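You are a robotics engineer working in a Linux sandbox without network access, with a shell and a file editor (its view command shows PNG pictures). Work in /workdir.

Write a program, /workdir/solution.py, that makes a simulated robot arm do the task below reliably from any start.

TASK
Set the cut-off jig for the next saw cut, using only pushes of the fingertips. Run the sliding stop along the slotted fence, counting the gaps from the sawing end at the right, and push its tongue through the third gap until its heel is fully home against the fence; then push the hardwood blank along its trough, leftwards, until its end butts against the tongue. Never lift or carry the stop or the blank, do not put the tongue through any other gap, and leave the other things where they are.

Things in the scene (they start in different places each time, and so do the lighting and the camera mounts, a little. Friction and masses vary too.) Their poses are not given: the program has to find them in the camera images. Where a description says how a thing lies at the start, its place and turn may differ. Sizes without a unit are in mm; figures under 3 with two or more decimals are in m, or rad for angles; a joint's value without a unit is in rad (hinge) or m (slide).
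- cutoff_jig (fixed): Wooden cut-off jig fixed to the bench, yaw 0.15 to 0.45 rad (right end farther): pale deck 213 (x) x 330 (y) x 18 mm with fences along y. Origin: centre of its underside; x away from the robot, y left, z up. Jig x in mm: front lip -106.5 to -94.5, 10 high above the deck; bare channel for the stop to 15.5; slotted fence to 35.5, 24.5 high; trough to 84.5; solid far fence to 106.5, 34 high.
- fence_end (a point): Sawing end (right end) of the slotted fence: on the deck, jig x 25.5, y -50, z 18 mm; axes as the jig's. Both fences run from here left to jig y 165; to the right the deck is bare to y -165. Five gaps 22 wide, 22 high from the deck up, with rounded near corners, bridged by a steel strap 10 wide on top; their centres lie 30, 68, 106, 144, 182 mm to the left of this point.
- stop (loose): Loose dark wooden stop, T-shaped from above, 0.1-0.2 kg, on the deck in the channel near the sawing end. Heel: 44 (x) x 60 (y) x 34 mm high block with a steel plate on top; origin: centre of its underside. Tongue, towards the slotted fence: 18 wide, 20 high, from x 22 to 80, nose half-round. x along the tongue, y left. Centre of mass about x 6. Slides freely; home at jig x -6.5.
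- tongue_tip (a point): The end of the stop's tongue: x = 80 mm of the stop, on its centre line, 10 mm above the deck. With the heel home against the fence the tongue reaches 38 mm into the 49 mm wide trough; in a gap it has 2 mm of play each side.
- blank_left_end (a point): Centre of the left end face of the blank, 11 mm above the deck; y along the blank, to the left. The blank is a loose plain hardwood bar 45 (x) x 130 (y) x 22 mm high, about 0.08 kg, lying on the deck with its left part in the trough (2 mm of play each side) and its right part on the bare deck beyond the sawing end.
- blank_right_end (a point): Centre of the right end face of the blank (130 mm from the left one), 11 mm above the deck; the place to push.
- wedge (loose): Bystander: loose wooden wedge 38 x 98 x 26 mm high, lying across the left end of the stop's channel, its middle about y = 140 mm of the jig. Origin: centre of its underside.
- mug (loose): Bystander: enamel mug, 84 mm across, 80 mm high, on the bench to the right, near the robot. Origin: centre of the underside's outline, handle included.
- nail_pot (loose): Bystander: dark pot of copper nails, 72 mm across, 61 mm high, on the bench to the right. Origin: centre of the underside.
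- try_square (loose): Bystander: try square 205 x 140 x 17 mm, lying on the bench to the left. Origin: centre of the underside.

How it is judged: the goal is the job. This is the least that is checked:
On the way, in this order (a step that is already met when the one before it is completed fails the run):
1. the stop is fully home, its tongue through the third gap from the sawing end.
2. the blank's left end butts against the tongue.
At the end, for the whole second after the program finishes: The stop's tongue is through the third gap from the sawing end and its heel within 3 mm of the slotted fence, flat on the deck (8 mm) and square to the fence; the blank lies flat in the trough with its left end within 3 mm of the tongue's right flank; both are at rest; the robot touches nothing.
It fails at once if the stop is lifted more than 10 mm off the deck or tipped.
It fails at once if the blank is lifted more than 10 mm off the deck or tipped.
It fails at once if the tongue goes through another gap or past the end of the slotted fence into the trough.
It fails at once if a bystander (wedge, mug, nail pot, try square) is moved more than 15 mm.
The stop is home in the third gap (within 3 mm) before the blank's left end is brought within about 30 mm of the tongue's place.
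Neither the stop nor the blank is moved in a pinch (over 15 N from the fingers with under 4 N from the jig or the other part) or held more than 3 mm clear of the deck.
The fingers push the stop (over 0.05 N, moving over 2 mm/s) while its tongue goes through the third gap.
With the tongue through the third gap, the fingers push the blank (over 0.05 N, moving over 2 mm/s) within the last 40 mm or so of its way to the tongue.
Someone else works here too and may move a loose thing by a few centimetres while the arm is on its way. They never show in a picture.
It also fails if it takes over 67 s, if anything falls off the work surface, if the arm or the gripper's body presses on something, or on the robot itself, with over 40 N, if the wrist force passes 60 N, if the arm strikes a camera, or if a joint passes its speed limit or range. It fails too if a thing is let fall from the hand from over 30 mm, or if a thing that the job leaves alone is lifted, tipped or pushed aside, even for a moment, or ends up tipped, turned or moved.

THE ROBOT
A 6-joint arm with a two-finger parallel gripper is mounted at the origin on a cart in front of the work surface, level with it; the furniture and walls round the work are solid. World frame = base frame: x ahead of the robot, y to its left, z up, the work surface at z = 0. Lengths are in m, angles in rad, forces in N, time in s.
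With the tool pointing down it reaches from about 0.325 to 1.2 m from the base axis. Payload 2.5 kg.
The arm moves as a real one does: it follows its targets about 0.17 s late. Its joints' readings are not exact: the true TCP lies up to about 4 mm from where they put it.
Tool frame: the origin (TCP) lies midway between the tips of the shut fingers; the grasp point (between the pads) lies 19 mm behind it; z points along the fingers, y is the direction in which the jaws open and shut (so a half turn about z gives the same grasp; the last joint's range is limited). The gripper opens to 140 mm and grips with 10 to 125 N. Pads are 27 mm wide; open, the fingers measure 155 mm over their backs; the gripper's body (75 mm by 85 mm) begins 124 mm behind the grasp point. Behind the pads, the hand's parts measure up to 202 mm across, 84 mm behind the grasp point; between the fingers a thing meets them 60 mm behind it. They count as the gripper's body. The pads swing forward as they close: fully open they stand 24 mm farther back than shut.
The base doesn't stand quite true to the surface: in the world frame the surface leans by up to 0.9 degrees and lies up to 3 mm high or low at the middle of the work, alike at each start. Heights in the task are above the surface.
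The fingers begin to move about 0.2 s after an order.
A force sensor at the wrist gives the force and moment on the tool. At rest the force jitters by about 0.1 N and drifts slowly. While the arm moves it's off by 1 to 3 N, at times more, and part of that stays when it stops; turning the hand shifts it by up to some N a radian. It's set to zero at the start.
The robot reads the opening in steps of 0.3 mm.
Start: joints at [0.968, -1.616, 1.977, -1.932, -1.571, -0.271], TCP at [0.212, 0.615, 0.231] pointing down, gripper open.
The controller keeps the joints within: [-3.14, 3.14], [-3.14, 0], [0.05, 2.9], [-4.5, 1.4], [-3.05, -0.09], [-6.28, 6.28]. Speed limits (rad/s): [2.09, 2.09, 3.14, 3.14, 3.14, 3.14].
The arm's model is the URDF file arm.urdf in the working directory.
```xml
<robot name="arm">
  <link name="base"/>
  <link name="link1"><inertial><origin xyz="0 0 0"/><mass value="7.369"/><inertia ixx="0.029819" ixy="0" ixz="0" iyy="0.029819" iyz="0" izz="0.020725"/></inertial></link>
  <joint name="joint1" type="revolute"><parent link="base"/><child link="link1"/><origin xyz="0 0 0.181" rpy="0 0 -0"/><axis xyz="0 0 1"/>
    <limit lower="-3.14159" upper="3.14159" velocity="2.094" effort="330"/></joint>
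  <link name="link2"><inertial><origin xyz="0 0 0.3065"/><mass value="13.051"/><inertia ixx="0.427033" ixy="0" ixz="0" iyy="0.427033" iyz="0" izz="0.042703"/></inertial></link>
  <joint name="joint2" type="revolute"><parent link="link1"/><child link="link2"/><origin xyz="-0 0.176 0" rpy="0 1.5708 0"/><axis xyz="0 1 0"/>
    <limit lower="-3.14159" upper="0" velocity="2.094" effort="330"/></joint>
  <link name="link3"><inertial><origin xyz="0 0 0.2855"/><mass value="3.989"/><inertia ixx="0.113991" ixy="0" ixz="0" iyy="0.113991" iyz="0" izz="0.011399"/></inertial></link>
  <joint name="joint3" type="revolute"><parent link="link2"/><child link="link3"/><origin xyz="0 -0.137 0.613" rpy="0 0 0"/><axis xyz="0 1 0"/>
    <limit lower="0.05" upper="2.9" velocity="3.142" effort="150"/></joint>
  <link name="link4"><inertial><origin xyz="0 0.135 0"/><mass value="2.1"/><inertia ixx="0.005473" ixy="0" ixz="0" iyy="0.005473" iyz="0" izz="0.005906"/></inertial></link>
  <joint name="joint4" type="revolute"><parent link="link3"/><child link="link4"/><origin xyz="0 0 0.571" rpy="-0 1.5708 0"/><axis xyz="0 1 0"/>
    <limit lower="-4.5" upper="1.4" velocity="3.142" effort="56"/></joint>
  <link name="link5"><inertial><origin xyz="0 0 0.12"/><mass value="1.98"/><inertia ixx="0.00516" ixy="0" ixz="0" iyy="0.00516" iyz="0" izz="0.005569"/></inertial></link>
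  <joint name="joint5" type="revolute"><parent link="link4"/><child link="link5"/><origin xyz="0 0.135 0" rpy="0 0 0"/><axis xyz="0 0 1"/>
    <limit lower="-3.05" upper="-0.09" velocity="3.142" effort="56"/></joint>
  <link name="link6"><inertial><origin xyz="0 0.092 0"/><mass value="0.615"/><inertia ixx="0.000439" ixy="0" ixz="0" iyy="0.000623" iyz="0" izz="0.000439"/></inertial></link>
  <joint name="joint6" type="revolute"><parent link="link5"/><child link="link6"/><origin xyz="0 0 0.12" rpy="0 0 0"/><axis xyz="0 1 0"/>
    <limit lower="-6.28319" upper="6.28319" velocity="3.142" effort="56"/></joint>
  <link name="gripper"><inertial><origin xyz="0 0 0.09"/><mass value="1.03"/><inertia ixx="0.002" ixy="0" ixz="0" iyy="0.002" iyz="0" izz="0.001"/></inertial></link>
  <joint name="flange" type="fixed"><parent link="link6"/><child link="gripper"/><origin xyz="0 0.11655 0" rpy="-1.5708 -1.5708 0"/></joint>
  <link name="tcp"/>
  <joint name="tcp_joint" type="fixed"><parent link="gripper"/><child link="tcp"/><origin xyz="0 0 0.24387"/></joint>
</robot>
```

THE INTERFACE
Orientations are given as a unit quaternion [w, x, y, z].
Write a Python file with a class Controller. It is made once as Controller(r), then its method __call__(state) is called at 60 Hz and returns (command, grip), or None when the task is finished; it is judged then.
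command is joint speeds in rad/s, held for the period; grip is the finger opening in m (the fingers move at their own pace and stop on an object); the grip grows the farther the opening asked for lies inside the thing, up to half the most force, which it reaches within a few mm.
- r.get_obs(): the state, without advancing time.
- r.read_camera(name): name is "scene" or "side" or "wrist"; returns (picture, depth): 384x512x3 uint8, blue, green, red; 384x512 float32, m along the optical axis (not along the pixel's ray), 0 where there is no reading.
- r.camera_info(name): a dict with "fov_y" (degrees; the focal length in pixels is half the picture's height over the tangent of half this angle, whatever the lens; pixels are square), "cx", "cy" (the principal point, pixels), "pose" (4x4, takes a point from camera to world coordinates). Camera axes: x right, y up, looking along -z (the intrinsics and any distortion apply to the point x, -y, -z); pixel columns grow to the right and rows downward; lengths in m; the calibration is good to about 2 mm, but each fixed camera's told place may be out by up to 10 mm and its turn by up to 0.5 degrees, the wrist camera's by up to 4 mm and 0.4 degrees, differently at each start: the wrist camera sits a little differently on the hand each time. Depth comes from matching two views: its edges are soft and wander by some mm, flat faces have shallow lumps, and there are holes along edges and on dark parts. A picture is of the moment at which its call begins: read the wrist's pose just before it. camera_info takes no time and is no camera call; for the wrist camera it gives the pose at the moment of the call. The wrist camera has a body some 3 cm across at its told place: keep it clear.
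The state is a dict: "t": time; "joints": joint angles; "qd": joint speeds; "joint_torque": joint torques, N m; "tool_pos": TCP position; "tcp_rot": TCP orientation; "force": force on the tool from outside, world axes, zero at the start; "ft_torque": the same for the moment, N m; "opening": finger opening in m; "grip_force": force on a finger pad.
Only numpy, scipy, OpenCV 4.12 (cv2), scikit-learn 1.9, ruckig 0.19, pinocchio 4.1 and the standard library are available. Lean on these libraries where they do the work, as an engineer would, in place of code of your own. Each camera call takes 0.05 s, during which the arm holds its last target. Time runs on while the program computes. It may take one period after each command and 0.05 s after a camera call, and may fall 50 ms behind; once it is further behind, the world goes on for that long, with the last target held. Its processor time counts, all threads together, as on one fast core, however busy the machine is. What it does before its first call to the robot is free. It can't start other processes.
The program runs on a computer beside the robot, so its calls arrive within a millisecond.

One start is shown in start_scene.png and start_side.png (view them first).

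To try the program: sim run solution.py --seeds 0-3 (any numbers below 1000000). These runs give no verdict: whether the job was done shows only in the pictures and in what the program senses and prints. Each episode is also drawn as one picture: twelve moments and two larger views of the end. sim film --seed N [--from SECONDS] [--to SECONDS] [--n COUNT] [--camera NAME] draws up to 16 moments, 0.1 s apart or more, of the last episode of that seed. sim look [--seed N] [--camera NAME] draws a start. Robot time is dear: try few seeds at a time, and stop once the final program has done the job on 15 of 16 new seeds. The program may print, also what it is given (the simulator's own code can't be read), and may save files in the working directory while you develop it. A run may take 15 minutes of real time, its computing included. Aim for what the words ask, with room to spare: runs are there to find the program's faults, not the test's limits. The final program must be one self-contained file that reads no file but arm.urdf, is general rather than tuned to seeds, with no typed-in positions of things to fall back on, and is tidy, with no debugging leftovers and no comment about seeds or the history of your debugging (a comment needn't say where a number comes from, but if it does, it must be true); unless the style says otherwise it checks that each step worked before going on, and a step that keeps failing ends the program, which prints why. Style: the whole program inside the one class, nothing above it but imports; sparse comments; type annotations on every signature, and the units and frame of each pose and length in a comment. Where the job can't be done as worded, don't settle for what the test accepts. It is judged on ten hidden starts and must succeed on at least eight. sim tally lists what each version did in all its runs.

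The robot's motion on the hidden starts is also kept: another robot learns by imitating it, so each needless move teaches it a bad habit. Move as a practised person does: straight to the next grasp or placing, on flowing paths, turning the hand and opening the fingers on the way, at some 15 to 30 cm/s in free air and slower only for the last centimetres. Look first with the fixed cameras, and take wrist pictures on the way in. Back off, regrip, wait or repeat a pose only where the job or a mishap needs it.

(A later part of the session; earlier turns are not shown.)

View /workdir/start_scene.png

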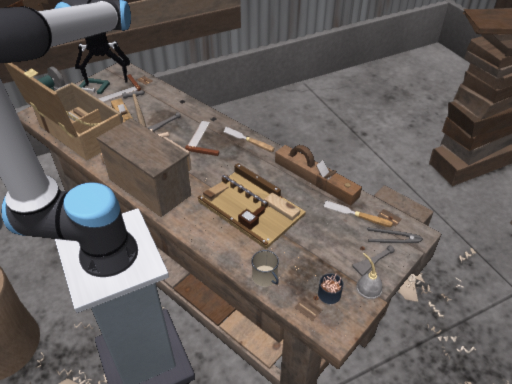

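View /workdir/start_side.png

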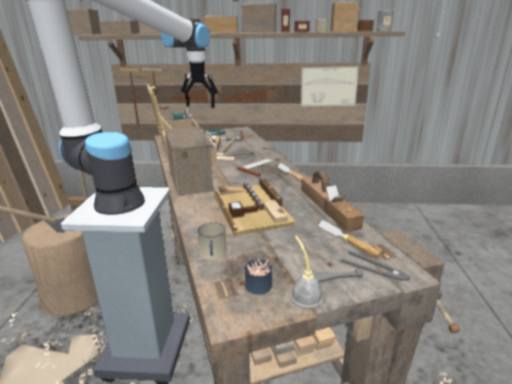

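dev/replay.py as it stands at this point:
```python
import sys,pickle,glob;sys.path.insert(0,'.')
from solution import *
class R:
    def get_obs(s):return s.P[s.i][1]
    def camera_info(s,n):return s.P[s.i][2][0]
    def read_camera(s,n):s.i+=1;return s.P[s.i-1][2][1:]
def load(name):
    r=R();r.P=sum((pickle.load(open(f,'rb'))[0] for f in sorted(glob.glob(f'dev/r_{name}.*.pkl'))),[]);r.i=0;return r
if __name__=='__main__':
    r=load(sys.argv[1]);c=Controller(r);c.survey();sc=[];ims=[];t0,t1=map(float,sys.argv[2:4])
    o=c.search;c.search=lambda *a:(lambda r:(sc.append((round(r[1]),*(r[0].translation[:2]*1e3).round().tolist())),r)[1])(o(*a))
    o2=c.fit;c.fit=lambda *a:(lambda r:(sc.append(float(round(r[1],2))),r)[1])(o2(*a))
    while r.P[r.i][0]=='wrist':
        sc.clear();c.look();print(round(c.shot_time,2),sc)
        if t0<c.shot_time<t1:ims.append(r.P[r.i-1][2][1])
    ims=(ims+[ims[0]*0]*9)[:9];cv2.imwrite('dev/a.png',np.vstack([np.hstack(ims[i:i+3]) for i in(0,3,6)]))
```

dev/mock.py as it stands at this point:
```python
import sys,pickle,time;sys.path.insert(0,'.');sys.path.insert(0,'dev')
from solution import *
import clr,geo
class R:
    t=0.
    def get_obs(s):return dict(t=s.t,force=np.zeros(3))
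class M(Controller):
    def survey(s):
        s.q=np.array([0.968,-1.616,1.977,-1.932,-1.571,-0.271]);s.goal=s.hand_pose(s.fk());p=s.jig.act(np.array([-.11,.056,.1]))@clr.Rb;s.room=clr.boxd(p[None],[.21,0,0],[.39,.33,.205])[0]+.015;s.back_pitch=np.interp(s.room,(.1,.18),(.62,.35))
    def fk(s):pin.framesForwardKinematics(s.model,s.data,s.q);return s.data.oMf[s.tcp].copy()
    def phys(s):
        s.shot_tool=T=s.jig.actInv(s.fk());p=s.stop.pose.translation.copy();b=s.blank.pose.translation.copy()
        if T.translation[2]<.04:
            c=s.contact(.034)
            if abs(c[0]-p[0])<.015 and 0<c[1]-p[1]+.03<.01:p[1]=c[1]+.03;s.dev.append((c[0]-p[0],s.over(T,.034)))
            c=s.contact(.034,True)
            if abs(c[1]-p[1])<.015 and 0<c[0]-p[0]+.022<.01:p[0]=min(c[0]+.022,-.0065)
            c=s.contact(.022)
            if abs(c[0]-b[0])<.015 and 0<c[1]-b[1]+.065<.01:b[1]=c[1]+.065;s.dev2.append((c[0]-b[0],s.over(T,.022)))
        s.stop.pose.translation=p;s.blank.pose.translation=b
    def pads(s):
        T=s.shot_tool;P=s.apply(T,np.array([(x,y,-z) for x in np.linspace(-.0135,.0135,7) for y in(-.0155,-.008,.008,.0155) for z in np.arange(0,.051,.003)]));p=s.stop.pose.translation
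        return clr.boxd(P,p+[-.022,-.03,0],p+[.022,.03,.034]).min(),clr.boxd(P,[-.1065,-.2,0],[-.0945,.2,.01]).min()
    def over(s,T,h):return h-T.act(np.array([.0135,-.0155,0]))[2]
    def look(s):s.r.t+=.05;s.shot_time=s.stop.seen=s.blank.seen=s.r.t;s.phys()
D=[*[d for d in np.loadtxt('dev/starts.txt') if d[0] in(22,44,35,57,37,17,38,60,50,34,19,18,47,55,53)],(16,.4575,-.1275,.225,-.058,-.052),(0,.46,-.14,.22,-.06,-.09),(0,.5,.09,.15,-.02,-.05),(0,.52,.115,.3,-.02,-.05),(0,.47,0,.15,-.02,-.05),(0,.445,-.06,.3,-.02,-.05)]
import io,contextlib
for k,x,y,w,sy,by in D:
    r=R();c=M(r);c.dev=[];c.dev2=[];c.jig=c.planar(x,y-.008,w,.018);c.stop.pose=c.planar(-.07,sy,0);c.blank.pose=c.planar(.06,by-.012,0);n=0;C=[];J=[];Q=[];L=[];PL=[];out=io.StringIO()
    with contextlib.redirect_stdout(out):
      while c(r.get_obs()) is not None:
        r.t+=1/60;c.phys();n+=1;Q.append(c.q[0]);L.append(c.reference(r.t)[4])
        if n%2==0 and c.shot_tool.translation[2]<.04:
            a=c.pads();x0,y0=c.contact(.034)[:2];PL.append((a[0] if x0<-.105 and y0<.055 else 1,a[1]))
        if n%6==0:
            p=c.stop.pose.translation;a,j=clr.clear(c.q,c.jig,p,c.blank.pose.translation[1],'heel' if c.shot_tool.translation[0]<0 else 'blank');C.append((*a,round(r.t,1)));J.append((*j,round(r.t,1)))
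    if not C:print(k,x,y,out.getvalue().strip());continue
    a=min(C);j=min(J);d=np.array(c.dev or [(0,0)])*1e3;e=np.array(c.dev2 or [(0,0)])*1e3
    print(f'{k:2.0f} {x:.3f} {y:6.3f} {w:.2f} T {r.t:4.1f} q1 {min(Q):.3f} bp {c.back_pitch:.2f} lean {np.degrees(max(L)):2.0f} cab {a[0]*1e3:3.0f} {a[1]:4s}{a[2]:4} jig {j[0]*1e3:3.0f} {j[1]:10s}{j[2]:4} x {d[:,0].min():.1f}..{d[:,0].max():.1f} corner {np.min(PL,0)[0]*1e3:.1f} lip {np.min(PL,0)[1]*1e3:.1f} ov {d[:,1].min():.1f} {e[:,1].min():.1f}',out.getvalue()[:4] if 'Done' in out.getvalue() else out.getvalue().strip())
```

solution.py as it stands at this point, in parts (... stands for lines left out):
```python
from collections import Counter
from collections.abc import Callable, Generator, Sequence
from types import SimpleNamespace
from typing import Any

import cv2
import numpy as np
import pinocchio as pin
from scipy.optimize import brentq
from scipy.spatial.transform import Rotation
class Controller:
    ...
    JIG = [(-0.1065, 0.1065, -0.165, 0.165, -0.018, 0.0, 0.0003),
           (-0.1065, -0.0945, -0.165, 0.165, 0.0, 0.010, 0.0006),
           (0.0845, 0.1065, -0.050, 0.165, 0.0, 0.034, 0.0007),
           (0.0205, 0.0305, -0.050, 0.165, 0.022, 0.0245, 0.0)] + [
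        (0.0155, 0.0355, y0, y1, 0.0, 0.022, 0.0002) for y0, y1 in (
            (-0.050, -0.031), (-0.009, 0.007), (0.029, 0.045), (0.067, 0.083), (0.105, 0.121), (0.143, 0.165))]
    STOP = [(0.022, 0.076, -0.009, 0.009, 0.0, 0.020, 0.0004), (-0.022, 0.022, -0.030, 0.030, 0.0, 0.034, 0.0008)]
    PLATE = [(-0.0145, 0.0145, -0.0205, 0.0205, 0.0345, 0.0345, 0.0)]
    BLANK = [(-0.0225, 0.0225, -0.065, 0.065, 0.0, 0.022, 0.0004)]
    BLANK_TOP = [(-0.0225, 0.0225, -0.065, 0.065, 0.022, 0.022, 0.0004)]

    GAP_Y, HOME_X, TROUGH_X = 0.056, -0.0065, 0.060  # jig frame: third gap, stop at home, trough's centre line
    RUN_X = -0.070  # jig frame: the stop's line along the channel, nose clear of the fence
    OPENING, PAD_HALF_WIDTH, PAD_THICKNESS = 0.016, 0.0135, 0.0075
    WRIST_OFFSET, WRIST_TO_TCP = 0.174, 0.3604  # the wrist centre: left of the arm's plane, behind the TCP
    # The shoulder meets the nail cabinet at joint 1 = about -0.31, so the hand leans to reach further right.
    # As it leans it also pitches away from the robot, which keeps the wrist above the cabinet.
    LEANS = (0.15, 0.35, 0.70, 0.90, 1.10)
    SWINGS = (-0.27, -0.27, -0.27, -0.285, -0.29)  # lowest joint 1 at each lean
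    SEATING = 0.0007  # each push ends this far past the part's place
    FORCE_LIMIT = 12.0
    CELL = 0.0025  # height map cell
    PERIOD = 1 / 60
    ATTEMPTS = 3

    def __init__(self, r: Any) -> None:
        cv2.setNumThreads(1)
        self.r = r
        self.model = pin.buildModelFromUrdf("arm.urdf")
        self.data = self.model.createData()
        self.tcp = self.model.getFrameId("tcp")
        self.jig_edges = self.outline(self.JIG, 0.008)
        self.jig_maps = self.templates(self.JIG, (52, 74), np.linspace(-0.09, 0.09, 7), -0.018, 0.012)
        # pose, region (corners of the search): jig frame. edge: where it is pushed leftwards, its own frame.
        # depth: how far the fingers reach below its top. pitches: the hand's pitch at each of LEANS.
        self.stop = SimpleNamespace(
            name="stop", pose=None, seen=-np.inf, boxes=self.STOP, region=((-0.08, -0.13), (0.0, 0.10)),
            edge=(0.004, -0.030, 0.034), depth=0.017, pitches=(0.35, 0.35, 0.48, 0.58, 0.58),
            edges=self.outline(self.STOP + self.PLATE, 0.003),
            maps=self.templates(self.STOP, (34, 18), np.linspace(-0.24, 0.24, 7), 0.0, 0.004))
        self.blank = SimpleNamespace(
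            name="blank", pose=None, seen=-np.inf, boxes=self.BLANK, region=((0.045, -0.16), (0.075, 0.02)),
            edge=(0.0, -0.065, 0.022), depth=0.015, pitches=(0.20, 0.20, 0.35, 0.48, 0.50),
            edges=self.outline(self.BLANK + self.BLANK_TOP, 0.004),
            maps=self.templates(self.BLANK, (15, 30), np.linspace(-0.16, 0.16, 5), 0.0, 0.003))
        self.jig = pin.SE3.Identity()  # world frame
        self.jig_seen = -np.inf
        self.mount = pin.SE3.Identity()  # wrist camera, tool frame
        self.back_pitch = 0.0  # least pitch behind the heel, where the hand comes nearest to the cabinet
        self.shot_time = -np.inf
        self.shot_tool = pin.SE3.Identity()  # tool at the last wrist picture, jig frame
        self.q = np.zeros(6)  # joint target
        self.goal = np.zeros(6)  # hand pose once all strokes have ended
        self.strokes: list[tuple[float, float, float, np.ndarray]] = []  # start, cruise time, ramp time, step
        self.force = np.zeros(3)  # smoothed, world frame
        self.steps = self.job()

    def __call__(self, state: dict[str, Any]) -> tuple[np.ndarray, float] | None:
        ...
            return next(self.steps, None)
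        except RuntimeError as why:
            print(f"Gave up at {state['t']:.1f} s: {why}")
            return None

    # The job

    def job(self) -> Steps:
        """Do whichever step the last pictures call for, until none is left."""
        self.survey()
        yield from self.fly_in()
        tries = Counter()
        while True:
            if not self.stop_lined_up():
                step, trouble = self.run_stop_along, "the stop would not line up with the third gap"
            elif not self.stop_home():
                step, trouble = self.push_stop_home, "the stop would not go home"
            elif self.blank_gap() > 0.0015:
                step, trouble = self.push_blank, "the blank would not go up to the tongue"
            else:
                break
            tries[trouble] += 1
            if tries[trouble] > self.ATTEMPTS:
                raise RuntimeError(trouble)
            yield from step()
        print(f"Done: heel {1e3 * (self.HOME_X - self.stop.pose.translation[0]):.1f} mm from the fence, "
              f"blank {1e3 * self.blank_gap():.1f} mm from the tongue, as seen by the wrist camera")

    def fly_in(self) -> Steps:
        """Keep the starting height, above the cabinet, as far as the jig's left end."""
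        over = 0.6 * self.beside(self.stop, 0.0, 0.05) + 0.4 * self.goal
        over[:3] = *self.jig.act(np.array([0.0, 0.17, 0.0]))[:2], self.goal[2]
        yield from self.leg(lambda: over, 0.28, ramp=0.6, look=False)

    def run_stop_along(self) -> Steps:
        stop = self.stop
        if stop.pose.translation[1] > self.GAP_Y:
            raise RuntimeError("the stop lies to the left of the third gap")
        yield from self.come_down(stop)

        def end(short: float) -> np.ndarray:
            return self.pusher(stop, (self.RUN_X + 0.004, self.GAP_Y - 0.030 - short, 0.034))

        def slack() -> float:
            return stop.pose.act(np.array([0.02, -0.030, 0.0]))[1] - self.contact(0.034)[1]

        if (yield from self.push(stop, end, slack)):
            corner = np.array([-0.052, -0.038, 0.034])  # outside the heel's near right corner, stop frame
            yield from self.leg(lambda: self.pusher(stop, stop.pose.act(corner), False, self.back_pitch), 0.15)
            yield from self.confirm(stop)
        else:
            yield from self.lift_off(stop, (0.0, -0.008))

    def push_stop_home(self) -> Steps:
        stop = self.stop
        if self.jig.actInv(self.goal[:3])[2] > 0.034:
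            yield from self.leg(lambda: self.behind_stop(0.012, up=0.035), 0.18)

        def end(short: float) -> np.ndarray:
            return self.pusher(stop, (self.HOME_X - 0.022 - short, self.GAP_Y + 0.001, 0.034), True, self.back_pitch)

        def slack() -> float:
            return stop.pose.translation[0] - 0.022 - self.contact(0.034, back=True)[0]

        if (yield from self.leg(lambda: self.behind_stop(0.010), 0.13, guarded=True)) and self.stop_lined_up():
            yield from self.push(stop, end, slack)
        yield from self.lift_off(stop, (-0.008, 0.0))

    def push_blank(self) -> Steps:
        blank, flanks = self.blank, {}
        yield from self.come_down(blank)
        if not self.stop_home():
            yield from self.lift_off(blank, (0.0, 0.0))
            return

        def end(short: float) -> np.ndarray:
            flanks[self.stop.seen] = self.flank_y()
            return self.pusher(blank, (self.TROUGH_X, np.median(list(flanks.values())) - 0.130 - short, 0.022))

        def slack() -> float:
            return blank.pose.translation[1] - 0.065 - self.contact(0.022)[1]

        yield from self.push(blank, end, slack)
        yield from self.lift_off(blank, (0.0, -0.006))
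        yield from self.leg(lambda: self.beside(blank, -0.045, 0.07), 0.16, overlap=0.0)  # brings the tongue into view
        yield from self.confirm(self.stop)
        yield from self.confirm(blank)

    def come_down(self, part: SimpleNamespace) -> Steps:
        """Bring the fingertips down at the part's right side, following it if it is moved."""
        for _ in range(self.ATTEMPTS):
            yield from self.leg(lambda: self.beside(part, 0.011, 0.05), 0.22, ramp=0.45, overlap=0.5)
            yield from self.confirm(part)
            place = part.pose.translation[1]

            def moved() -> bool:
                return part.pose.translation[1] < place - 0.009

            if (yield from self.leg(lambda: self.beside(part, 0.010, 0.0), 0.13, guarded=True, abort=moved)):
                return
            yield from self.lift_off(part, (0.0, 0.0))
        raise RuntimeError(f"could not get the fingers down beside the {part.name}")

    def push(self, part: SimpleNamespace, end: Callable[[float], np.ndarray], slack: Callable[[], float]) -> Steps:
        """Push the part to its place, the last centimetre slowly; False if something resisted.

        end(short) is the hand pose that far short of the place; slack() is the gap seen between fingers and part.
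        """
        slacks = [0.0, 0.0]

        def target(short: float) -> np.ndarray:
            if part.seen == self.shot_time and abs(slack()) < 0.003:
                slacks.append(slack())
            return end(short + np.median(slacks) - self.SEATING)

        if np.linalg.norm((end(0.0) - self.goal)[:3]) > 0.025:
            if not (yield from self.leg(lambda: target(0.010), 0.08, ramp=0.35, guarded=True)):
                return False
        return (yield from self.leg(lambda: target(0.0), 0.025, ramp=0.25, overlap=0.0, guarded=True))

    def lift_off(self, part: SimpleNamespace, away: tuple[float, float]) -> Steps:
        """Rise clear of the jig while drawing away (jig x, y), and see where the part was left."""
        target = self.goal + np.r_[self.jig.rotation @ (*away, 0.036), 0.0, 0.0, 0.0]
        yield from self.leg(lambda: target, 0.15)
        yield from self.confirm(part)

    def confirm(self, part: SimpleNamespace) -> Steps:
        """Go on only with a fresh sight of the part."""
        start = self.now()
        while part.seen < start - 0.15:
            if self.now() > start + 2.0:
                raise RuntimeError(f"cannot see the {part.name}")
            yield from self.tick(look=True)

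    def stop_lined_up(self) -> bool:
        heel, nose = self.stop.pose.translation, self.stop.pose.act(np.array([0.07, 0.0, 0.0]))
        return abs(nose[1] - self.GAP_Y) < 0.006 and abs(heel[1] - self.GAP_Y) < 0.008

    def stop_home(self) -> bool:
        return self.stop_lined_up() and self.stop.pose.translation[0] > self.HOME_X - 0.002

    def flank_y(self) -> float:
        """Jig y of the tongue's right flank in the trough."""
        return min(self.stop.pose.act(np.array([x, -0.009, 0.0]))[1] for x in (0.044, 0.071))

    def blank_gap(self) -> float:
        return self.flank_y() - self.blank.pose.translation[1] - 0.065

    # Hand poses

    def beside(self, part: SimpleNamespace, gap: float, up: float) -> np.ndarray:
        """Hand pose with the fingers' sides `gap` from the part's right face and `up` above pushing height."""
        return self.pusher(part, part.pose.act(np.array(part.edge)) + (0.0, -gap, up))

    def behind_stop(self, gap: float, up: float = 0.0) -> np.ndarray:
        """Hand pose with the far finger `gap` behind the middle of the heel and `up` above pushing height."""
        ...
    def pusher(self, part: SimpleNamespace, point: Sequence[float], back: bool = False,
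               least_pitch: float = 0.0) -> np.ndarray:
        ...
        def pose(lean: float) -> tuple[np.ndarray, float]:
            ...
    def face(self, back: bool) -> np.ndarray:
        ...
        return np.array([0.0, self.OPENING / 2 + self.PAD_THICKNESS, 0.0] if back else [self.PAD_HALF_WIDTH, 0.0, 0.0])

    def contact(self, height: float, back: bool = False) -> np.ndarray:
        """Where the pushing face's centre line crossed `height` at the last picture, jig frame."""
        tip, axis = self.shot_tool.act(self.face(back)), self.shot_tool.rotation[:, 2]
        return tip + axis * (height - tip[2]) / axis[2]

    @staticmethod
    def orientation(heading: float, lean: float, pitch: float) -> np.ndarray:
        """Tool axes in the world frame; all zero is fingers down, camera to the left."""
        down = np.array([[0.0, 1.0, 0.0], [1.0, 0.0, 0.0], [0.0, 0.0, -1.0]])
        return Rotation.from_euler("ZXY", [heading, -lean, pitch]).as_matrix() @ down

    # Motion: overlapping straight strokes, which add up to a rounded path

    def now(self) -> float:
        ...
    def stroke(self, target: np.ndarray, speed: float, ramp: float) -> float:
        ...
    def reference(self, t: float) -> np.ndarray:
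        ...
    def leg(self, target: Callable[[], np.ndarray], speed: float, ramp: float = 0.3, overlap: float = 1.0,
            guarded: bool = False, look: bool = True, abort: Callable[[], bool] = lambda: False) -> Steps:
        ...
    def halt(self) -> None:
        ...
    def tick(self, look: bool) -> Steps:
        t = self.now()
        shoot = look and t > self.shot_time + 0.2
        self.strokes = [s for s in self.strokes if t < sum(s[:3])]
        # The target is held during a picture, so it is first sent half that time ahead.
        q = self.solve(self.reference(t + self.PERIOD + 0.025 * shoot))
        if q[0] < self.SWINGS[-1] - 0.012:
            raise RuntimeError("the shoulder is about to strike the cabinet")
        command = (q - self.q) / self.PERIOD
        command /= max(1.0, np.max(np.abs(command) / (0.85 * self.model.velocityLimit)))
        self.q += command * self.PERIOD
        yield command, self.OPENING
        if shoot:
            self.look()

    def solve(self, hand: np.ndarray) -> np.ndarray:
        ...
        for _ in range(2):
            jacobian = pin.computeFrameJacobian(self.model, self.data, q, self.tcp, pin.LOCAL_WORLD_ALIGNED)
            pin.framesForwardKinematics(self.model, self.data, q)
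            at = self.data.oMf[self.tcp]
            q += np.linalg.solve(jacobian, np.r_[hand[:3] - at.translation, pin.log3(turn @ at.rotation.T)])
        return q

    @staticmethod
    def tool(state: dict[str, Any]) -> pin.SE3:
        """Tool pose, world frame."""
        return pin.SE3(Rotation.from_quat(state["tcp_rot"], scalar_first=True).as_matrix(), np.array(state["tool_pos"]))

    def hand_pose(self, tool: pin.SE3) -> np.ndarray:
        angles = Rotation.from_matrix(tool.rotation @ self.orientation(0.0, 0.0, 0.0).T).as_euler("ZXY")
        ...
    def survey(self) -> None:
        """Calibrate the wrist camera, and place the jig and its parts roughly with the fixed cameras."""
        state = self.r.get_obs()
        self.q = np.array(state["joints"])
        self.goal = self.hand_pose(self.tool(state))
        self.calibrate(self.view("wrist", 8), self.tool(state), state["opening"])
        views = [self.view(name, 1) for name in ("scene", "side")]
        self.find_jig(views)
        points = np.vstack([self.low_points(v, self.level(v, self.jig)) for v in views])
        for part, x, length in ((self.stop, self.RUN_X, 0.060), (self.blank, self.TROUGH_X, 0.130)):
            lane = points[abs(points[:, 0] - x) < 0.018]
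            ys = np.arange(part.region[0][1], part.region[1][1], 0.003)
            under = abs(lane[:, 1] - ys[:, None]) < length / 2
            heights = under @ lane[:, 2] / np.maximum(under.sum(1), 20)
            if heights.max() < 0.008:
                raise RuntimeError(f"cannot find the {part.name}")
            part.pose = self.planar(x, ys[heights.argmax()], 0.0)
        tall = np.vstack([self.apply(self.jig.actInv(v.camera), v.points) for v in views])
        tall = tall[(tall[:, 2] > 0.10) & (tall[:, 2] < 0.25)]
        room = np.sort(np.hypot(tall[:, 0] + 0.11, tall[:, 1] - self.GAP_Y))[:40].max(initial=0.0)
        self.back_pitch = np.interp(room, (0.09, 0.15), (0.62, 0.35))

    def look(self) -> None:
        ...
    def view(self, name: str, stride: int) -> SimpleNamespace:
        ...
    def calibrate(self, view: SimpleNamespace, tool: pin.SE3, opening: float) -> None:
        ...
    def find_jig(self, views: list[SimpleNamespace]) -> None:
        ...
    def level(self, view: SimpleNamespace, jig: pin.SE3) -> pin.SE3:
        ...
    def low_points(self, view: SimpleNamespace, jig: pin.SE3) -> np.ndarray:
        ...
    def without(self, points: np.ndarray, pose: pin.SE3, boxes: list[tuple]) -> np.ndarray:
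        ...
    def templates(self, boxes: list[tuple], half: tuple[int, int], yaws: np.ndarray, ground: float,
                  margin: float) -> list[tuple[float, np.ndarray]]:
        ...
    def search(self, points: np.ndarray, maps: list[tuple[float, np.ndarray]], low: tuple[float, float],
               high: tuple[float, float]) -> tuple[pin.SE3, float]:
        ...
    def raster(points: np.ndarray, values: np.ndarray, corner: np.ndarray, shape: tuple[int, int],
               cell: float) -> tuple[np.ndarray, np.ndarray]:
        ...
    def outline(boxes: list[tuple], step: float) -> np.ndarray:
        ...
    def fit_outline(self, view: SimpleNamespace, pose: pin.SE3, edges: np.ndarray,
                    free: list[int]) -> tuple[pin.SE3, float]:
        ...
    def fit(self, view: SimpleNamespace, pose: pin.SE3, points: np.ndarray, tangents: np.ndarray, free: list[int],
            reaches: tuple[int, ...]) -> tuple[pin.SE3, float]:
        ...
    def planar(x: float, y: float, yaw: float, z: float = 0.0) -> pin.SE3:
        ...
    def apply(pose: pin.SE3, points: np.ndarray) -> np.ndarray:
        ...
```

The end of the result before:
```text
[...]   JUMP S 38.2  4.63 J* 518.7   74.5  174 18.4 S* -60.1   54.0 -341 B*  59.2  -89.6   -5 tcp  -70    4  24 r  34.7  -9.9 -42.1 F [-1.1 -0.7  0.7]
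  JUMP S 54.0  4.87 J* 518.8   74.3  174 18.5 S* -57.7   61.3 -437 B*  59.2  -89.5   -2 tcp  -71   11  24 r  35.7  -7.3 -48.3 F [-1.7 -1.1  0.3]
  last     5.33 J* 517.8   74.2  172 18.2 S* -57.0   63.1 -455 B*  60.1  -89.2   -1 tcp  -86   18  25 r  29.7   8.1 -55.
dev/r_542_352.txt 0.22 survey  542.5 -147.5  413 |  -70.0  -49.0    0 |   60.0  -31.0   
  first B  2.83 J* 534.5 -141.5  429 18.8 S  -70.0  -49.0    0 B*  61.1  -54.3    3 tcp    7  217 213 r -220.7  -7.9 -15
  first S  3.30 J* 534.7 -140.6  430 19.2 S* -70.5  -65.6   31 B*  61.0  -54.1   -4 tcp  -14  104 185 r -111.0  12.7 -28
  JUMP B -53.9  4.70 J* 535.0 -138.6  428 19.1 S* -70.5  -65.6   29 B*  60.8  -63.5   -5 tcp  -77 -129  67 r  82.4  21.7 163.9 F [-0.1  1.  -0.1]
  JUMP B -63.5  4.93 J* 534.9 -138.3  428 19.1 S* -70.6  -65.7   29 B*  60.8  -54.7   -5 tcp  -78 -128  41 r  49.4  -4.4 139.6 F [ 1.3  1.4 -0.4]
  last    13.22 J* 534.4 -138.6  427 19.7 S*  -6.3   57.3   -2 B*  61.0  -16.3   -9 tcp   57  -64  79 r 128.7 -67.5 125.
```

```bash
cd /workdir; cut -c1-140 dev/r_527_582.txt; python3 dev/replay.py 527_582 2.9 5.4 >/dev/null; sim look --seed 18 --camera side
```

View /workdir/dev/a.png

View /workdir/pics/film_90_22.png

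```text
0.15 survey  527.5   82.5  150 |  -70.0   23.0    0 |   60.0  -79.0    0 mount [ 0.0695 -0.008  -0.2214]
 0.15 leg fly_in 0.28
 1.82 leg come_down 0.22
 1.83 J  527.5   82.5  150 18.0 S  -70.0   23.0    0 B   60.0  -79.0    0 tcp    0    0   0 r  23.0 -70.0 -14.0 F [-1.9 -0.8  0.9] 51ms
 2.07 J  527.5   82.5  150 18.0 S  -70.0   23.0    0 B   60.0  -79.0    0 tcp    0    0   0 r  23.0 -70.0 -14.0 F [-0.6 -1.5  1.2] 51ms
 2.30 J  527.5   82.5  150 18.0 S  -70.0   23.0    0 B   60.0  -79.0    0 tcp    0    0   0 r  23.0 -70.0 -14.0 F [ 0.2 -0.2  2.2] 48ms
 2.53 J* 518.8   72.4  173 18.2 S* -62.1   17.3    2 B   60.0  -79.0    0 tcp   -9  121 174 r -108.4 -32.6 -138.9 F [ 0.2 -0.2  1.2] 71ms
 2.77 J* 518.7   72.7  173 18.1 S* -62.1   16.7    9 B   60.0  -79.0    0 tcp  -23   78 146 r -66.4 -22.6 -96.2 F [1.  0.4 0.3] 65ms
 3.00 J* 518.5   72.6  173 17.5 S* -62.2   16.9    4 B*  59.5  -89.5   -8 tcp  -38   27 119 r -15.1 -13.4 -55.2 F [-0.  -1.6  0.9] 73ms
 3.23 J* 518.4   73.0  173 17.3 S* -62.1   16.9    4 B*  59.9  -89.7    4 tcp  -53  -15  92 r  26.0  -5.9 -14.0 F [-0.3 -1.   1.1] 51ms
 3.28 leg come_down 0.13
 3.47 J* 518.6   73.6  172 17.6 S* -62.1   16.8    5 B*  60.1  -89.6    7 tcp  -61  -37  76 r  46.2  -2.2   6.4 F [-0.5 -0.7  0.4] 70ms
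 3.68 leg push 0.08
 3.70 J* 518.6   73.9  171 17.2 S* -62.1   16.9    5 B*  60.0  -89.6    6 tcp  -62  -40  59 r  46.9  -7.3   7.2 F [-0.6 -0.4  0.6] 71ms
 3.93 J* 518.7   74.3  173 17.6 S* -62.3   17.1    1 B*  59.6  -89.7    2 tcp  -63  -38  33 r  41.4 -16.4   1.3 F [-0.8 -0.5 -0.2] 54ms
 4.17 J* 518.6   74.5  173 18.2 S* -62.2   18.9  -13 B*  59.5  -89.5    0 tcp  -65  -26  24 r  30.2 -17.4 -11.5 F [-0.  -0.3  0.3] 74ms
 4.22 leg push 0.025
 4.40 J* 518.6   74.6  173 18.3 S* -63.0   38.2 -137 B*  59.3  -89.5   -1 tcp  -68   -9  23 r  31.9 -15.0 -29.1 F [-1.9 -1.6  0.3] 70ms
 4.63 J* 518.7   74.5  174 18.4 S* -60.1   54.0 -341 B*  59.2  -89.6   -5 tcp  -70    4  24 r  34.7  -9.9 -42.1 F [-1.1 -0.7  0.7] 66ms
 4.87 J* 518.8   74.3  174 18.5 S* -57.7   61.3 -437 B*  59.2  -89.5   -2 tcp  -71   11  24 r  35.7  -7.3 -48.3 F [-1.7 -1.1  0.3] 69ms
 4.92 leg run_stop_along 0.15
 5.10 J* 518.7   74.2  174 18.3 S* -57.2   62.9 -451 B*  59.3  -89.5   -2 tcp  -71   12  24 r  35.7  -6.3 -50.0 F [-1.2 -0.9  0.1] 56ms
 5.33 J* 517.8   74.2  172 18.2 S* -57.0   63.1 -455 B*  60.1  -89.2   -1 tcp  -86   18  25 r  29.7   8.1 -55.8 F [ 0.  -0.4  0.4] 55ms
picture: /workdir/pics/look_2.png
```

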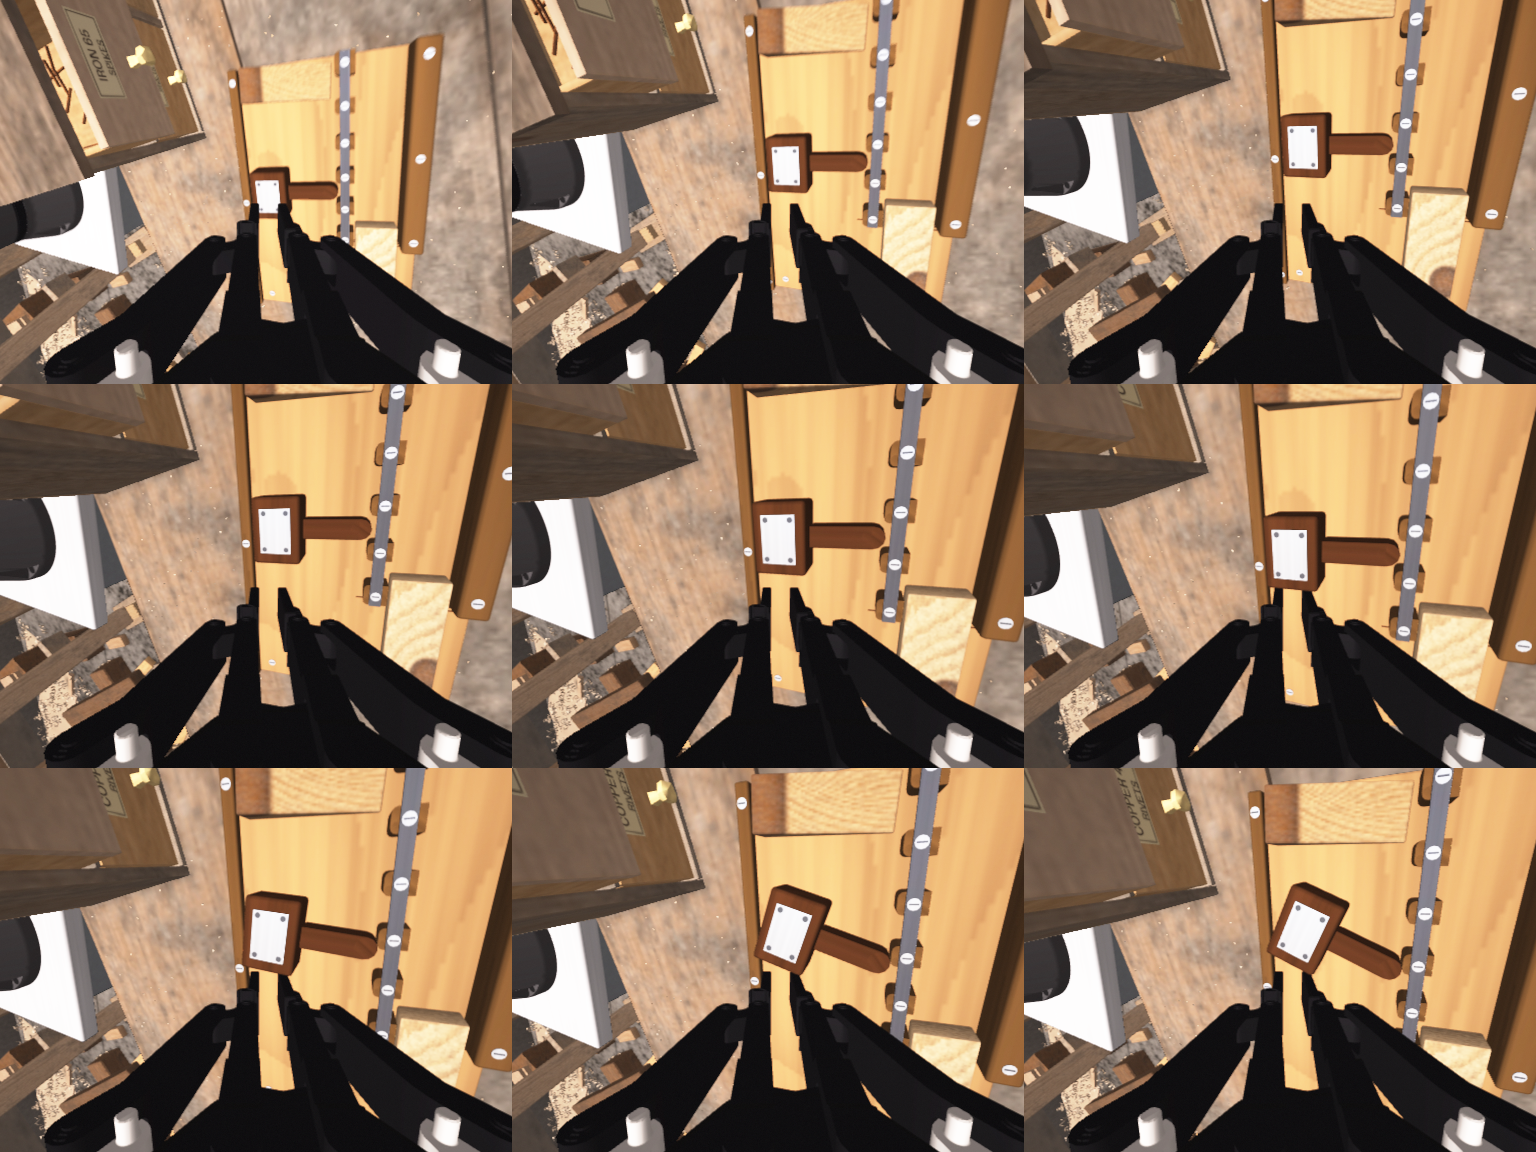

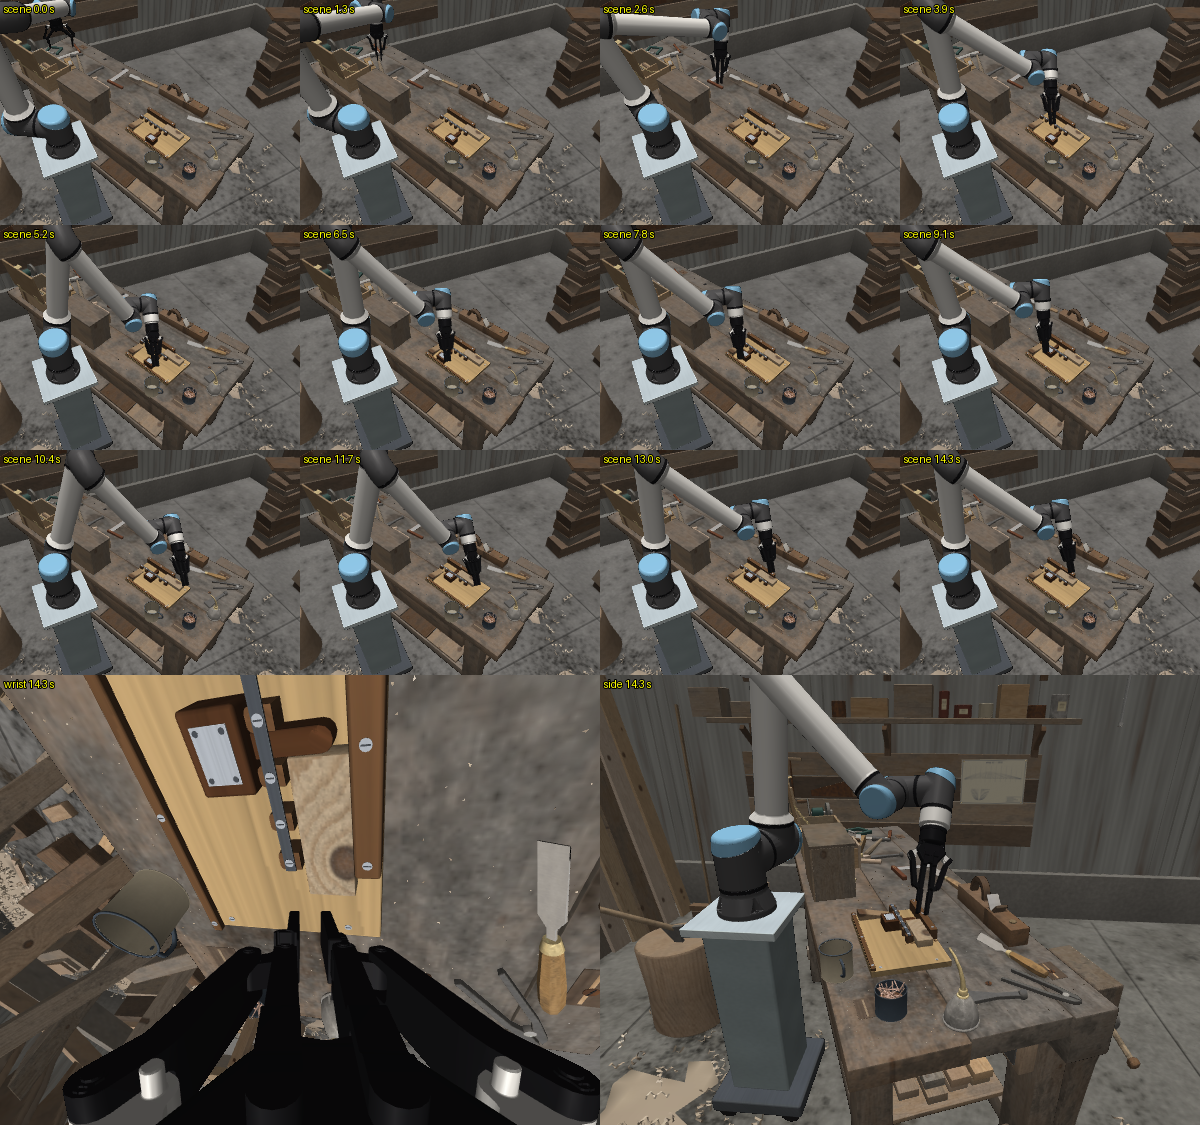

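```bash
cd /workdir; python3 - <<'E'
s=open('solution.py').read()
# set-up
a=s.index("        # pose, region (corners");b=s.index("        self.jig = pin.SE3.Identity()")
s=s[:a]+'''        # A part's pose and the corners of the region searched for it are in the jig frame.
        self.stop = SimpleNamespace(
            name="stop", pose=None, seen=-np.inf, boxes=self.STOP, region=((-0.08, -0.13), (0.0, 0.10)),
            edges=self.outline(self.STOP + self.PLATE, 0.003),
            maps=self.templates(self.STOP, (34, 18), np.linspace(-0.24, 0.24, 7), 0.0, 0.004))
        self.blank = SimpleNamespace(
            name="blank", pose=None, seen=-np.inf, boxes=self.BLANK, region=((0.045, -0.16), (0.075, 0.02)),
            edges=self.outline(self.BLANK + self.BLANK_TOP, 0.004),
            maps=self.templates(self.BLANK, (15, 30), np.linspace(-0.16, 0.16, 5), 0.0, 0.003))
        pitches = (0.35, 0.35, 0.48, 0.58, 0.58)
        self.stop_side = self.touch(self.stop, (0.004, -0.030, 0.034), (0, 1), pitches, (0.017,) * 4 + (0.0135,))
        self.stop_corner = self.touch(self.stop, (-0.052, -0.030, 0.034), (0, 1), pitches, (0.017,) * 5)
        self.stop_back = self.touch(self.stop, (-0.022, 0.0, 0.034), (1, 0), pitches, (0.017,) * 5)
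        self.stop_front = self.touch(self.stop, (0.022, -0.003, 0.034), (-1, 0), (0.0,) * 5, (0.009,) * 5)
        self.blank_end = self.touch(self.blank, (0.0, -0.065, 0.022), (0, 1), (0.2, 0.2, 0.35, 0.48, 0.5),
                                    (0.015,) * 4 + (0.0135,))
'''+s[b:]
s=s.replace("        self.back_pitch = 0.0  # least pitch behind the heel, where the hand comes nearest to the cabinet\n","")
s=s.replace("        self.back_pitch = np.interp(room, (0.09, 0.15), (0.62, 0.35))\n","        for touch in (self.stop_corner, self.stop_back):\n            touch.pitches = np.maximum(touch.pitches, np.interp(room, (0.09, 0.15), (0.62, 0.35)))\n")
s=s.replace("        tall = np.vstack([self.apply(self.jig.actInv","        # Where the cabinet stands close behind the heel's place, the hand pitches further away from it.\n        tall = np.vstack([self.apply(self.jig.actInv")
a=s.index("    def job(self)");b=s.index("    def lift_off(")
s=s[:a]+'''    def job(self) -> Steps:
        self.survey()
        yield from self.fly_in()
        tries = Counter()
        while step := self.due():
            tries[step] += 1
            if tries[step] > self.ATTEMPTS:
                raise RuntimeError(f"could not {step.__name__.replace('_', ' ')} in {self.ATTEMPTS} attempts")
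            yield from step()
        print(f"Done: heel {1e3 * (self.HOME_X - self.stop.pose.translation[0]):.1f} mm from the fence, "
              f"blank {1e3 * self.blank_gap():.1f} mm from the tongue, as seen by the wrist camera")

    def due(self) -> Callable[[], Steps] | None:
        """The step that the last pictures call for."""
        heel, nose = self.stop.pose.translation, self.stop.pose.act(np.array([0.07, 0.0, 0.0]))
        if abs(nose[1] - self.GAP_Y) > 0.006 or abs(heel[1] - self.GAP_Y) > 0.008:
            return self.draw_stop_back if heel[0] > self.SNAG_X else self.run_stop_along
        if heel[0] < self.HOME_X - 0.002:
            return self.push_stop_home
        return self.push_blank if self.blank_gap() > 0.0015 else None

    def fly_in(self) -> Steps:
        """Keep the starting height, above the cabinet, as far as the jig's left end."""
        over = 0.6 * self.beside(self.stop_side, -0.02, 0.05) + 0.4 * self.goal
        over[:3] = *self.jig.act(np.array([0.0, 0.17, 0.0]))[:2], self.goal[2]
        yield from self.leg(lambda: over, 0.28, ramp=0.6, look=False)

    def draw_stop_back(self) -> Steps:
        """Free the nose from the mouth of a wrong gap: push the heel's front, above the tongue."""
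        if (yield from self.come_down(self.stop_front)):
            place = self.planar(self.RUN_X, self.stop.pose.translation[1], 0.0)
            yield from self.push(self.stop_front, lambda: place)
            yield from self.lift_off(self.stop_front)

    def run_stop_along(self) -> Steps:
        if self.stop.pose.translation[1] > self.GAP_Y + 0.003:
            raise RuntimeError("the stop lies to the left of the third gap")
        if not (yield from self.come_down(self.stop_side)):
            return
        if (yield from self.push(self.stop_side, lambda: self.planar(self.RUN_X, self.GAP_Y, 0.0))):
            yield from self.leg(lambda: self.beside(self.stop_corner, 0.008), 0.15)
            yield from self.confirm(self.stop)
        else:
            yield from self.lift_off(self.stop_side)

    def push_stop_home(self) -> Steps:
        if self.jig.actInv(self.goal[:3])[2] > 0.034:
            if not (yield from self.come_down(self.stop_back)):
                return
        elif not (yield from self.leg(lambda: self.beside(self.stop_back, 0.010), 0.13, guarded=True)):
            yield from self.lift_off(self.stop_back)
            return
        if self.due() == self.push_stop_home:
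            yield from self.push(self.stop_back, lambda: self.planar(self.HOME_X, self.GAP_Y + 0.001, 0.0))
        yield from self.lift_off(self.stop_back)

    def push_blank(self) -> Steps:
        flanks = {self.stop.seen: self.flank_y()}

        def place() -> pin.SE3:
            flanks[self.stop.seen] = self.flank_y()
            return self.planar(self.TROUGH_X, np.median(list(flanks.values())) - 0.065, 0.0)

        if (yield from self.come_down(self.blank_end)):
            yield from self.push(self.blank_end, place)
            yield from self.lift_off(self.blank_end)
            # Rising further over the blank brings the tongue into view.
            yield from self.leg(lambda: self.beside(self.blank_end, -0.045, 0.07), 0.16, overlap=0.0)
            yield from self.confirm(self.stop)
            yield from self.confirm(self.blank)

    def come_down(self, touch: SimpleNamespace) -> Steps:
        """Bring the fingertips down beside the part, following it if it is moved; False if they stay up."""
        part, step = touch.part, self.due()
        yield from self.leg(lambda: self.beside(touch, 0.009, 0.05), 0.22, ramp=0.45, overlap=0.5)
        yield from self.confirm(part)
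        if self.due() != step:
            return False
        start = part.pose.translation.copy()

        def moved() -> bool:
            return np.linalg.norm(part.pose.translation - start) > 0.009

        if (yield from self.leg(lambda: self.beside(touch, 0.009), 0.13, guarded=True, abort=moved)):
            return True
        yield from self.lift_off(touch)
        return False

    def push(self, touch: SimpleNamespace, place: Callable[[], pin.SE3]) -> Steps:
        """Push the part to its place (jig frame), the last centimetre slowly; False if something resisted."""
        slacks = [0.0, 0.0]  # gaps seen between fingers and part while pushing

        def target(short: float) -> np.ndarray:
            slack = touch.way @ (touch.part.pose.act(touch.point) - self.contact(touch))
            if touch.part.seen == self.shot_time and abs(slack) < 0.003:
                slacks.append(slack)
            return self.pusher(touch, place().act(touch.point) - touch.way * (short + np.median(slacks) - self.SEATING))

        if np.linalg.norm((target(0.0) - self.goal)[:3]) > 0.025:
            if not (yield from self.leg(lambda: target(0.010), 0.08, ramp=0.35, guarded=True)):
                return False
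        return (yield from self.leg(lambda: target(0.0), 0.025, ramp=0.25, overlap=0.0, guarded=True))

'''+s[b:]
a=s.index("    def lift_off(");b=s.index("    def confirm(")
s=s[:a]+'''    def lift_off(self, touch: SimpleNamespace) -> Steps:
        """Rise clear of the jig while drawing away from the part, and see where it was left."""
        target = self.goal + np.r_[self.jig.rotation @ ((0.0, 0.0, 0.036) - 0.006 * touch.way), 0.0, 0.0, 0.0]
        yield from self.leg(lambda: target, 0.15)
        yield from self.confirm(touch.part)

'''+s[b:]
a=s.index("    def stop_lined_up(");b=s.index("    def flank_y(");s=s[:a]+s[b:]
a=s.index("    def beside(");b=s.index("    @staticmethod\n    def orientation")
s=s[:a]+'''    def touch(self, part: SimpleNamespace, point: tuple[float, float, float], way: tuple[int, int],
              pitches: tuple[float, ...], depths: tuple[float, ...]) -> SimpleNamespace:
        """How a part is pushed: along y with both fingers' sides, or along x with one finger's back.

        point: on the part's top edge, its own frame. way: direction of the push, jig frame.
        At each of LEANS, the hand's pitch and how deep its lowest pad corner is below that edge.
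        """
        face = (way[1] * self.PAD_HALF_WIDTH, way[0] * self.HALF_SPAN, 0.0)  # mid tip edge, tool frame
        return SimpleNamespace(part=part, point=np.array(point), way=np.array([*way, 0.0]), face=np.array(face),
                               pitches=pitches, depths=depths)

    def beside(self, touch: SimpleNamespace, gap: float, up: float = 0.0) -> np.ndarray:
        """Hand pose with the fingers `gap` short of the part and `up` above pushing height."""
        return self.pusher(touch, touch.part.pose.act(touch.point) - gap * touch.way + (0.0, 0.0, up))

    def pusher(self, touch: SimpleNamespace, point: np.ndarray) -> np.ndarray:
        """The least leaning hand pose that has its pushing face on `point` (jig frame), square to the push."""
        point, yaw = self.jig.act(point), pin.rpy.matrixToRpy(self.jig.rotation)[2]

        def pose(lean: float) -> tuple[pin.SE3, float]:
            """The tool (world frame) at this lean, and its wrist centre's room to spare to the right."""
            pitch, depth, swing = (np.interp(lean, self.LEANS, v) for v in (touch.pitches, touch.depths, self.SWINGS))
            if touch.way[1]:
                turn = self.orientation(yaw, lean, pitch)
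            else:
                turn = self.orientation(yaw, 0.0, pitch) @ pin.rpy.rpyToMatrix(0.0, -lean, 0.0)
            face = turn @ touch.face
            lowest = -self.PAD_HALF_WIDTH * abs(turn[2, 0]) - self.HALF_SPAN * abs(turn[2, 1])
            tcp = point - face - turn[:, 2] * (depth + lowest - face[2]) / turn[2, 2]
            x, y, _ = tcp - self.WRIST_TO_TCP * turn[:, 2]
            return pin.SE3(turn, tcp), y * np.cos(swing) - x * np.sin(swing) - self.WRIST_OFFSET

        lean = self.LEANS[0]
        if pose(lean)[1] < 0:
            if pose(self.LEANS[-1])[1] < 0:
                raise RuntimeError(f"the {touch.part.name} is out of reach without striking the cabinet")
            lean = brentq(lambda angle: pose(angle)[1], lean, self.LEANS[-1], xtol=1e-3)
        return self.hand_pose(pose(lean)[0])

    def contact(self, touch: SimpleNamespace) -> np.ndarray:
        """Where the pushing face's centre line crossed the part's top at the last picture, jig frame."""
        tip, axis = self.shot_tool.act(touch.face), self.shot_tool.rotation[:, 2]
        return tip + axis * (touch.point[2] - tip[2]) / axis[2]

'''+s[b:]
s=s.replace("    OPENING, PAD_HALF_WIDTH, PAD_THICKNESS = 0.016, 0.0135, 0.0075\n","    SNAG_X = -0.0665  # jig frame: with the stop beyond this, its nose may catch in a gap\n    OPENING, PAD_HALF_WIDTH, PAD_THICKNESS = 0.016, 0.0135, 0.0075\n    HALF_SPAN = OPENING / 2 + PAD_THICKNESS\n")
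s=s.replace("Callable, Generator, Sequence","Callable, Generator").replace("ATTEMPTS = 3","ATTEMPTS = 4").replace("0.90, 1.10)","0.90, 1.13)").replace("-0.285, -0.29)","-0.285, -0.292)").replace("self.SWINGS[-1] - 0.012","self.SWINGS[-1] - 0.011")
open('solution.py','w').write(s)
for f in('dev/wrap.txt','dev/mock.py'):
    t=open(f).read()
    t=t.replace("contact(.034,True)","contact(s.stop_back)").replace("c.contact(.034)","c.contact(c.stop_side)").replace("contact(.034)","contact(s.stop_side)").replace("contact(.022)","contact(s.blank_end)")
    t=t.replace("np.interp(s.room,(.1,.18),(.62,.35))","np.interp(s.room,(.09,.15),(.62,.35));s.stop_back.pitches=s.stop_corner.pitches=np.maximum(s.stop_back.pitches,s.back_pitch)").replace("(16,.4575,-.1275,.225,-.058,-.052)","(16,.4541,-.1301,.257,-.0644,-.047)")
    open(f,'w').write(t)
E
OMP_NUM_THREADS=1 python3 dev/mock.py | sort -k3,3g
```

```text
22 0.518 -0.167 0.34 T 13.0 q1 -0.286 bp 0.35 lean 53 cab  46 w1   6.6 jig   9 hand-far  11.8 x 3.7..4.0 corner 5.1 lip 6.9 ov 6.0 6.2 Done
44 0.552 -0.157 0.41 T 12.7 q1 -0.277 bp 0.35 lean 46 cab  54 w1   6.5 jig  13 hand-far  11.6 x 3.8..4.0 corner 4.7 lip 6.9 ov 6.0 6.4 Done
35 0.542 -0.148 0.41 T 12.9 q1 -0.285 bp 0.35 lean 51 cab  58 hand 1.0 jig  13 hand-heel  4.8 x 3.4..4.0 corner 4.6 lip 6.9 ov 6.1 6.9 Done
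 0 0.460 -0.140 0.22 T  9.3 q1 -0.291 bp 0.35 lean 64 cab  42 w1   4.9 jig   6 hand-heel  4.6 x 2.7..4.0 corner 5.5 lip 7.0 ov 6.1 0.0 Gave up at 9.3 s: the blank is out of reach without striking the cabinet
57 0.512 -0.132 0.22 T 13.7 q1 -0.285 bp 0.35 lean 52 cab  59 hand 0.9 jig  12 hand-far  12.6 x 3.3..4.0 corner 5.2 lip 7.0 ov 6.2 6.2 Done
16 0.454 -0.130 0.26 T 13.3 q1 -0.290 bp 0.35 lean 61 cab  35 w1   4.9 jig   7 hand-heel  4.6 x 2.9..4.0 corner 5.2 lip 7.0 ov 6.1 6.3 Done
37 0.532 -0.128 0.30 T 13.7 q1 -0.279 bp 0.35 lean 47 cab  58 hand 0.9 jig  15 hand-far  12.6 x 3.7..4.0 corner 5.3 lip 7.0 ov 6.1 6.3 Done
17 0.478 -0.097 0.22 T 13.2 q1 -0.281 bp 0.35 lean 48 cab  51 cam  7.1 jig  16 hand-far  12.3 x 3.8..4.0 corner 5.4 lip 7.0 ov 6.1 6.3 Done
38 0.452 -0.062 0.30 T 13.1 q1 -0.277 bp 0.35 lean 38 cab  31 cam  7.2 jig  20 hand-far  12.2 x 3.8..4.0 corner 5.4 lip 7.0 ov 6.1 7.2 Done
60 0.473 -0.062 0.41 T 12.6 q1 -0.277 bp 0.35 lean 34 cab  40 cam  6.6 jig  22 hand-far  11.7 x 3.9..4.0 corner 5.4 lip 7.0 ov 6.2 7.5 Done
 0 0.445 -0.060 0.30 T 12.3 q1 -0.278 bp 0.35 lean 34 cab  28 cam  6.5 jig  20 hand-far  11.2 x 3.9..4.0 corner 6.2 lip 7.0 ov 6.2 7.5 Done
50 0.498 -0.008 0.41 T 12.7 q1 -0.275 bp 0.35 lean 23 cab  31 cam  6.9 jig  27 hand-heel  6.3 x 4.0..4.0 corner 8.1 lip 7.0 ov 6.5 8.8 Done
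 0 0.470  0.000 0.15 T 12.1 q1 -0.279 bp 0.54 lean 26 cab  36 cam  6.4 jig  19 hand-heel  7.6 x 4.0..4.0 corner 6.1 lip 7.0 ov 6.5 8.5 Done
34 0.558  0.008 0.30 T 11.7 q1 -0.270 bp 0.36 lean 14 cab  64 hand 0.9 jig  27 hand-heel  7.7 x 4.0..4.0 corner 6.4 lip 7.0 ov 6.5 8.9 Done
19 0.542  0.062 0.15 T 12.1 q1 -0.270 bp 0.62 lean 10 cab  46 hand 6.5 jig  15 hand-heel  7.7 x 4.0..4.0 corner 5.9 lip 6.9 ov 6.5 8.9 Done
18 0.528  0.083 0.15 T 11.7 q1 -0.270 bp 0.62 lean 13 cab  23 hand 5.7 jig  15 hand-heel  6.9 x 4.0..4.0 corner 6.9 lip 7.0 ov 6.5 8.9 Done
47 0.538  0.088 0.15 T 12.5 q1 -0.270 bp 0.62 lean 11 cab  32 hand 6.6 jig  15 hand-heel  7.8 x 4.0..4.0 corner 6.1 lip 7.0 ov 6.5 8.9 Done
55 0.512  0.088 0.22 T 11.9 q1 -0.268 bp 0.62 lean  9 cab  10 hand 6.1 jig  15 hand-heel  7.4 x 4.0..4.0 corner 5.7 lip 6.9 ov 6.5 8.9 Done
 0 0.500  0.090 0.15 T 11.7 q1 -0.268 bp 0.62 lean  9 cab  -3 hand 6.2 jig  15 hand-heel  7.4 x 4.0..4.0 corner 5.9 lip 6.9 ov 6.5 8.9 Done
53 0.532  0.113 0.38 T 11.6 q1 -0.152 bp 0.62 lean  9 cab  20 hand 6.1 jig  15 hand-heel  7.4 x 4.0..4.0 corner 6.1 lip 7.0 ov 6.5 8.9 Done
 0 0.520  0.115 0.30 T 11.6 q1 -0.185 bp 0.62 lean  9 cab   6 hand 6.1 jig  15 hand-heel  7.3 x 4.0..4.0 corner 5.9 lip 6.9 ov 6.5 8.9 Done
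```

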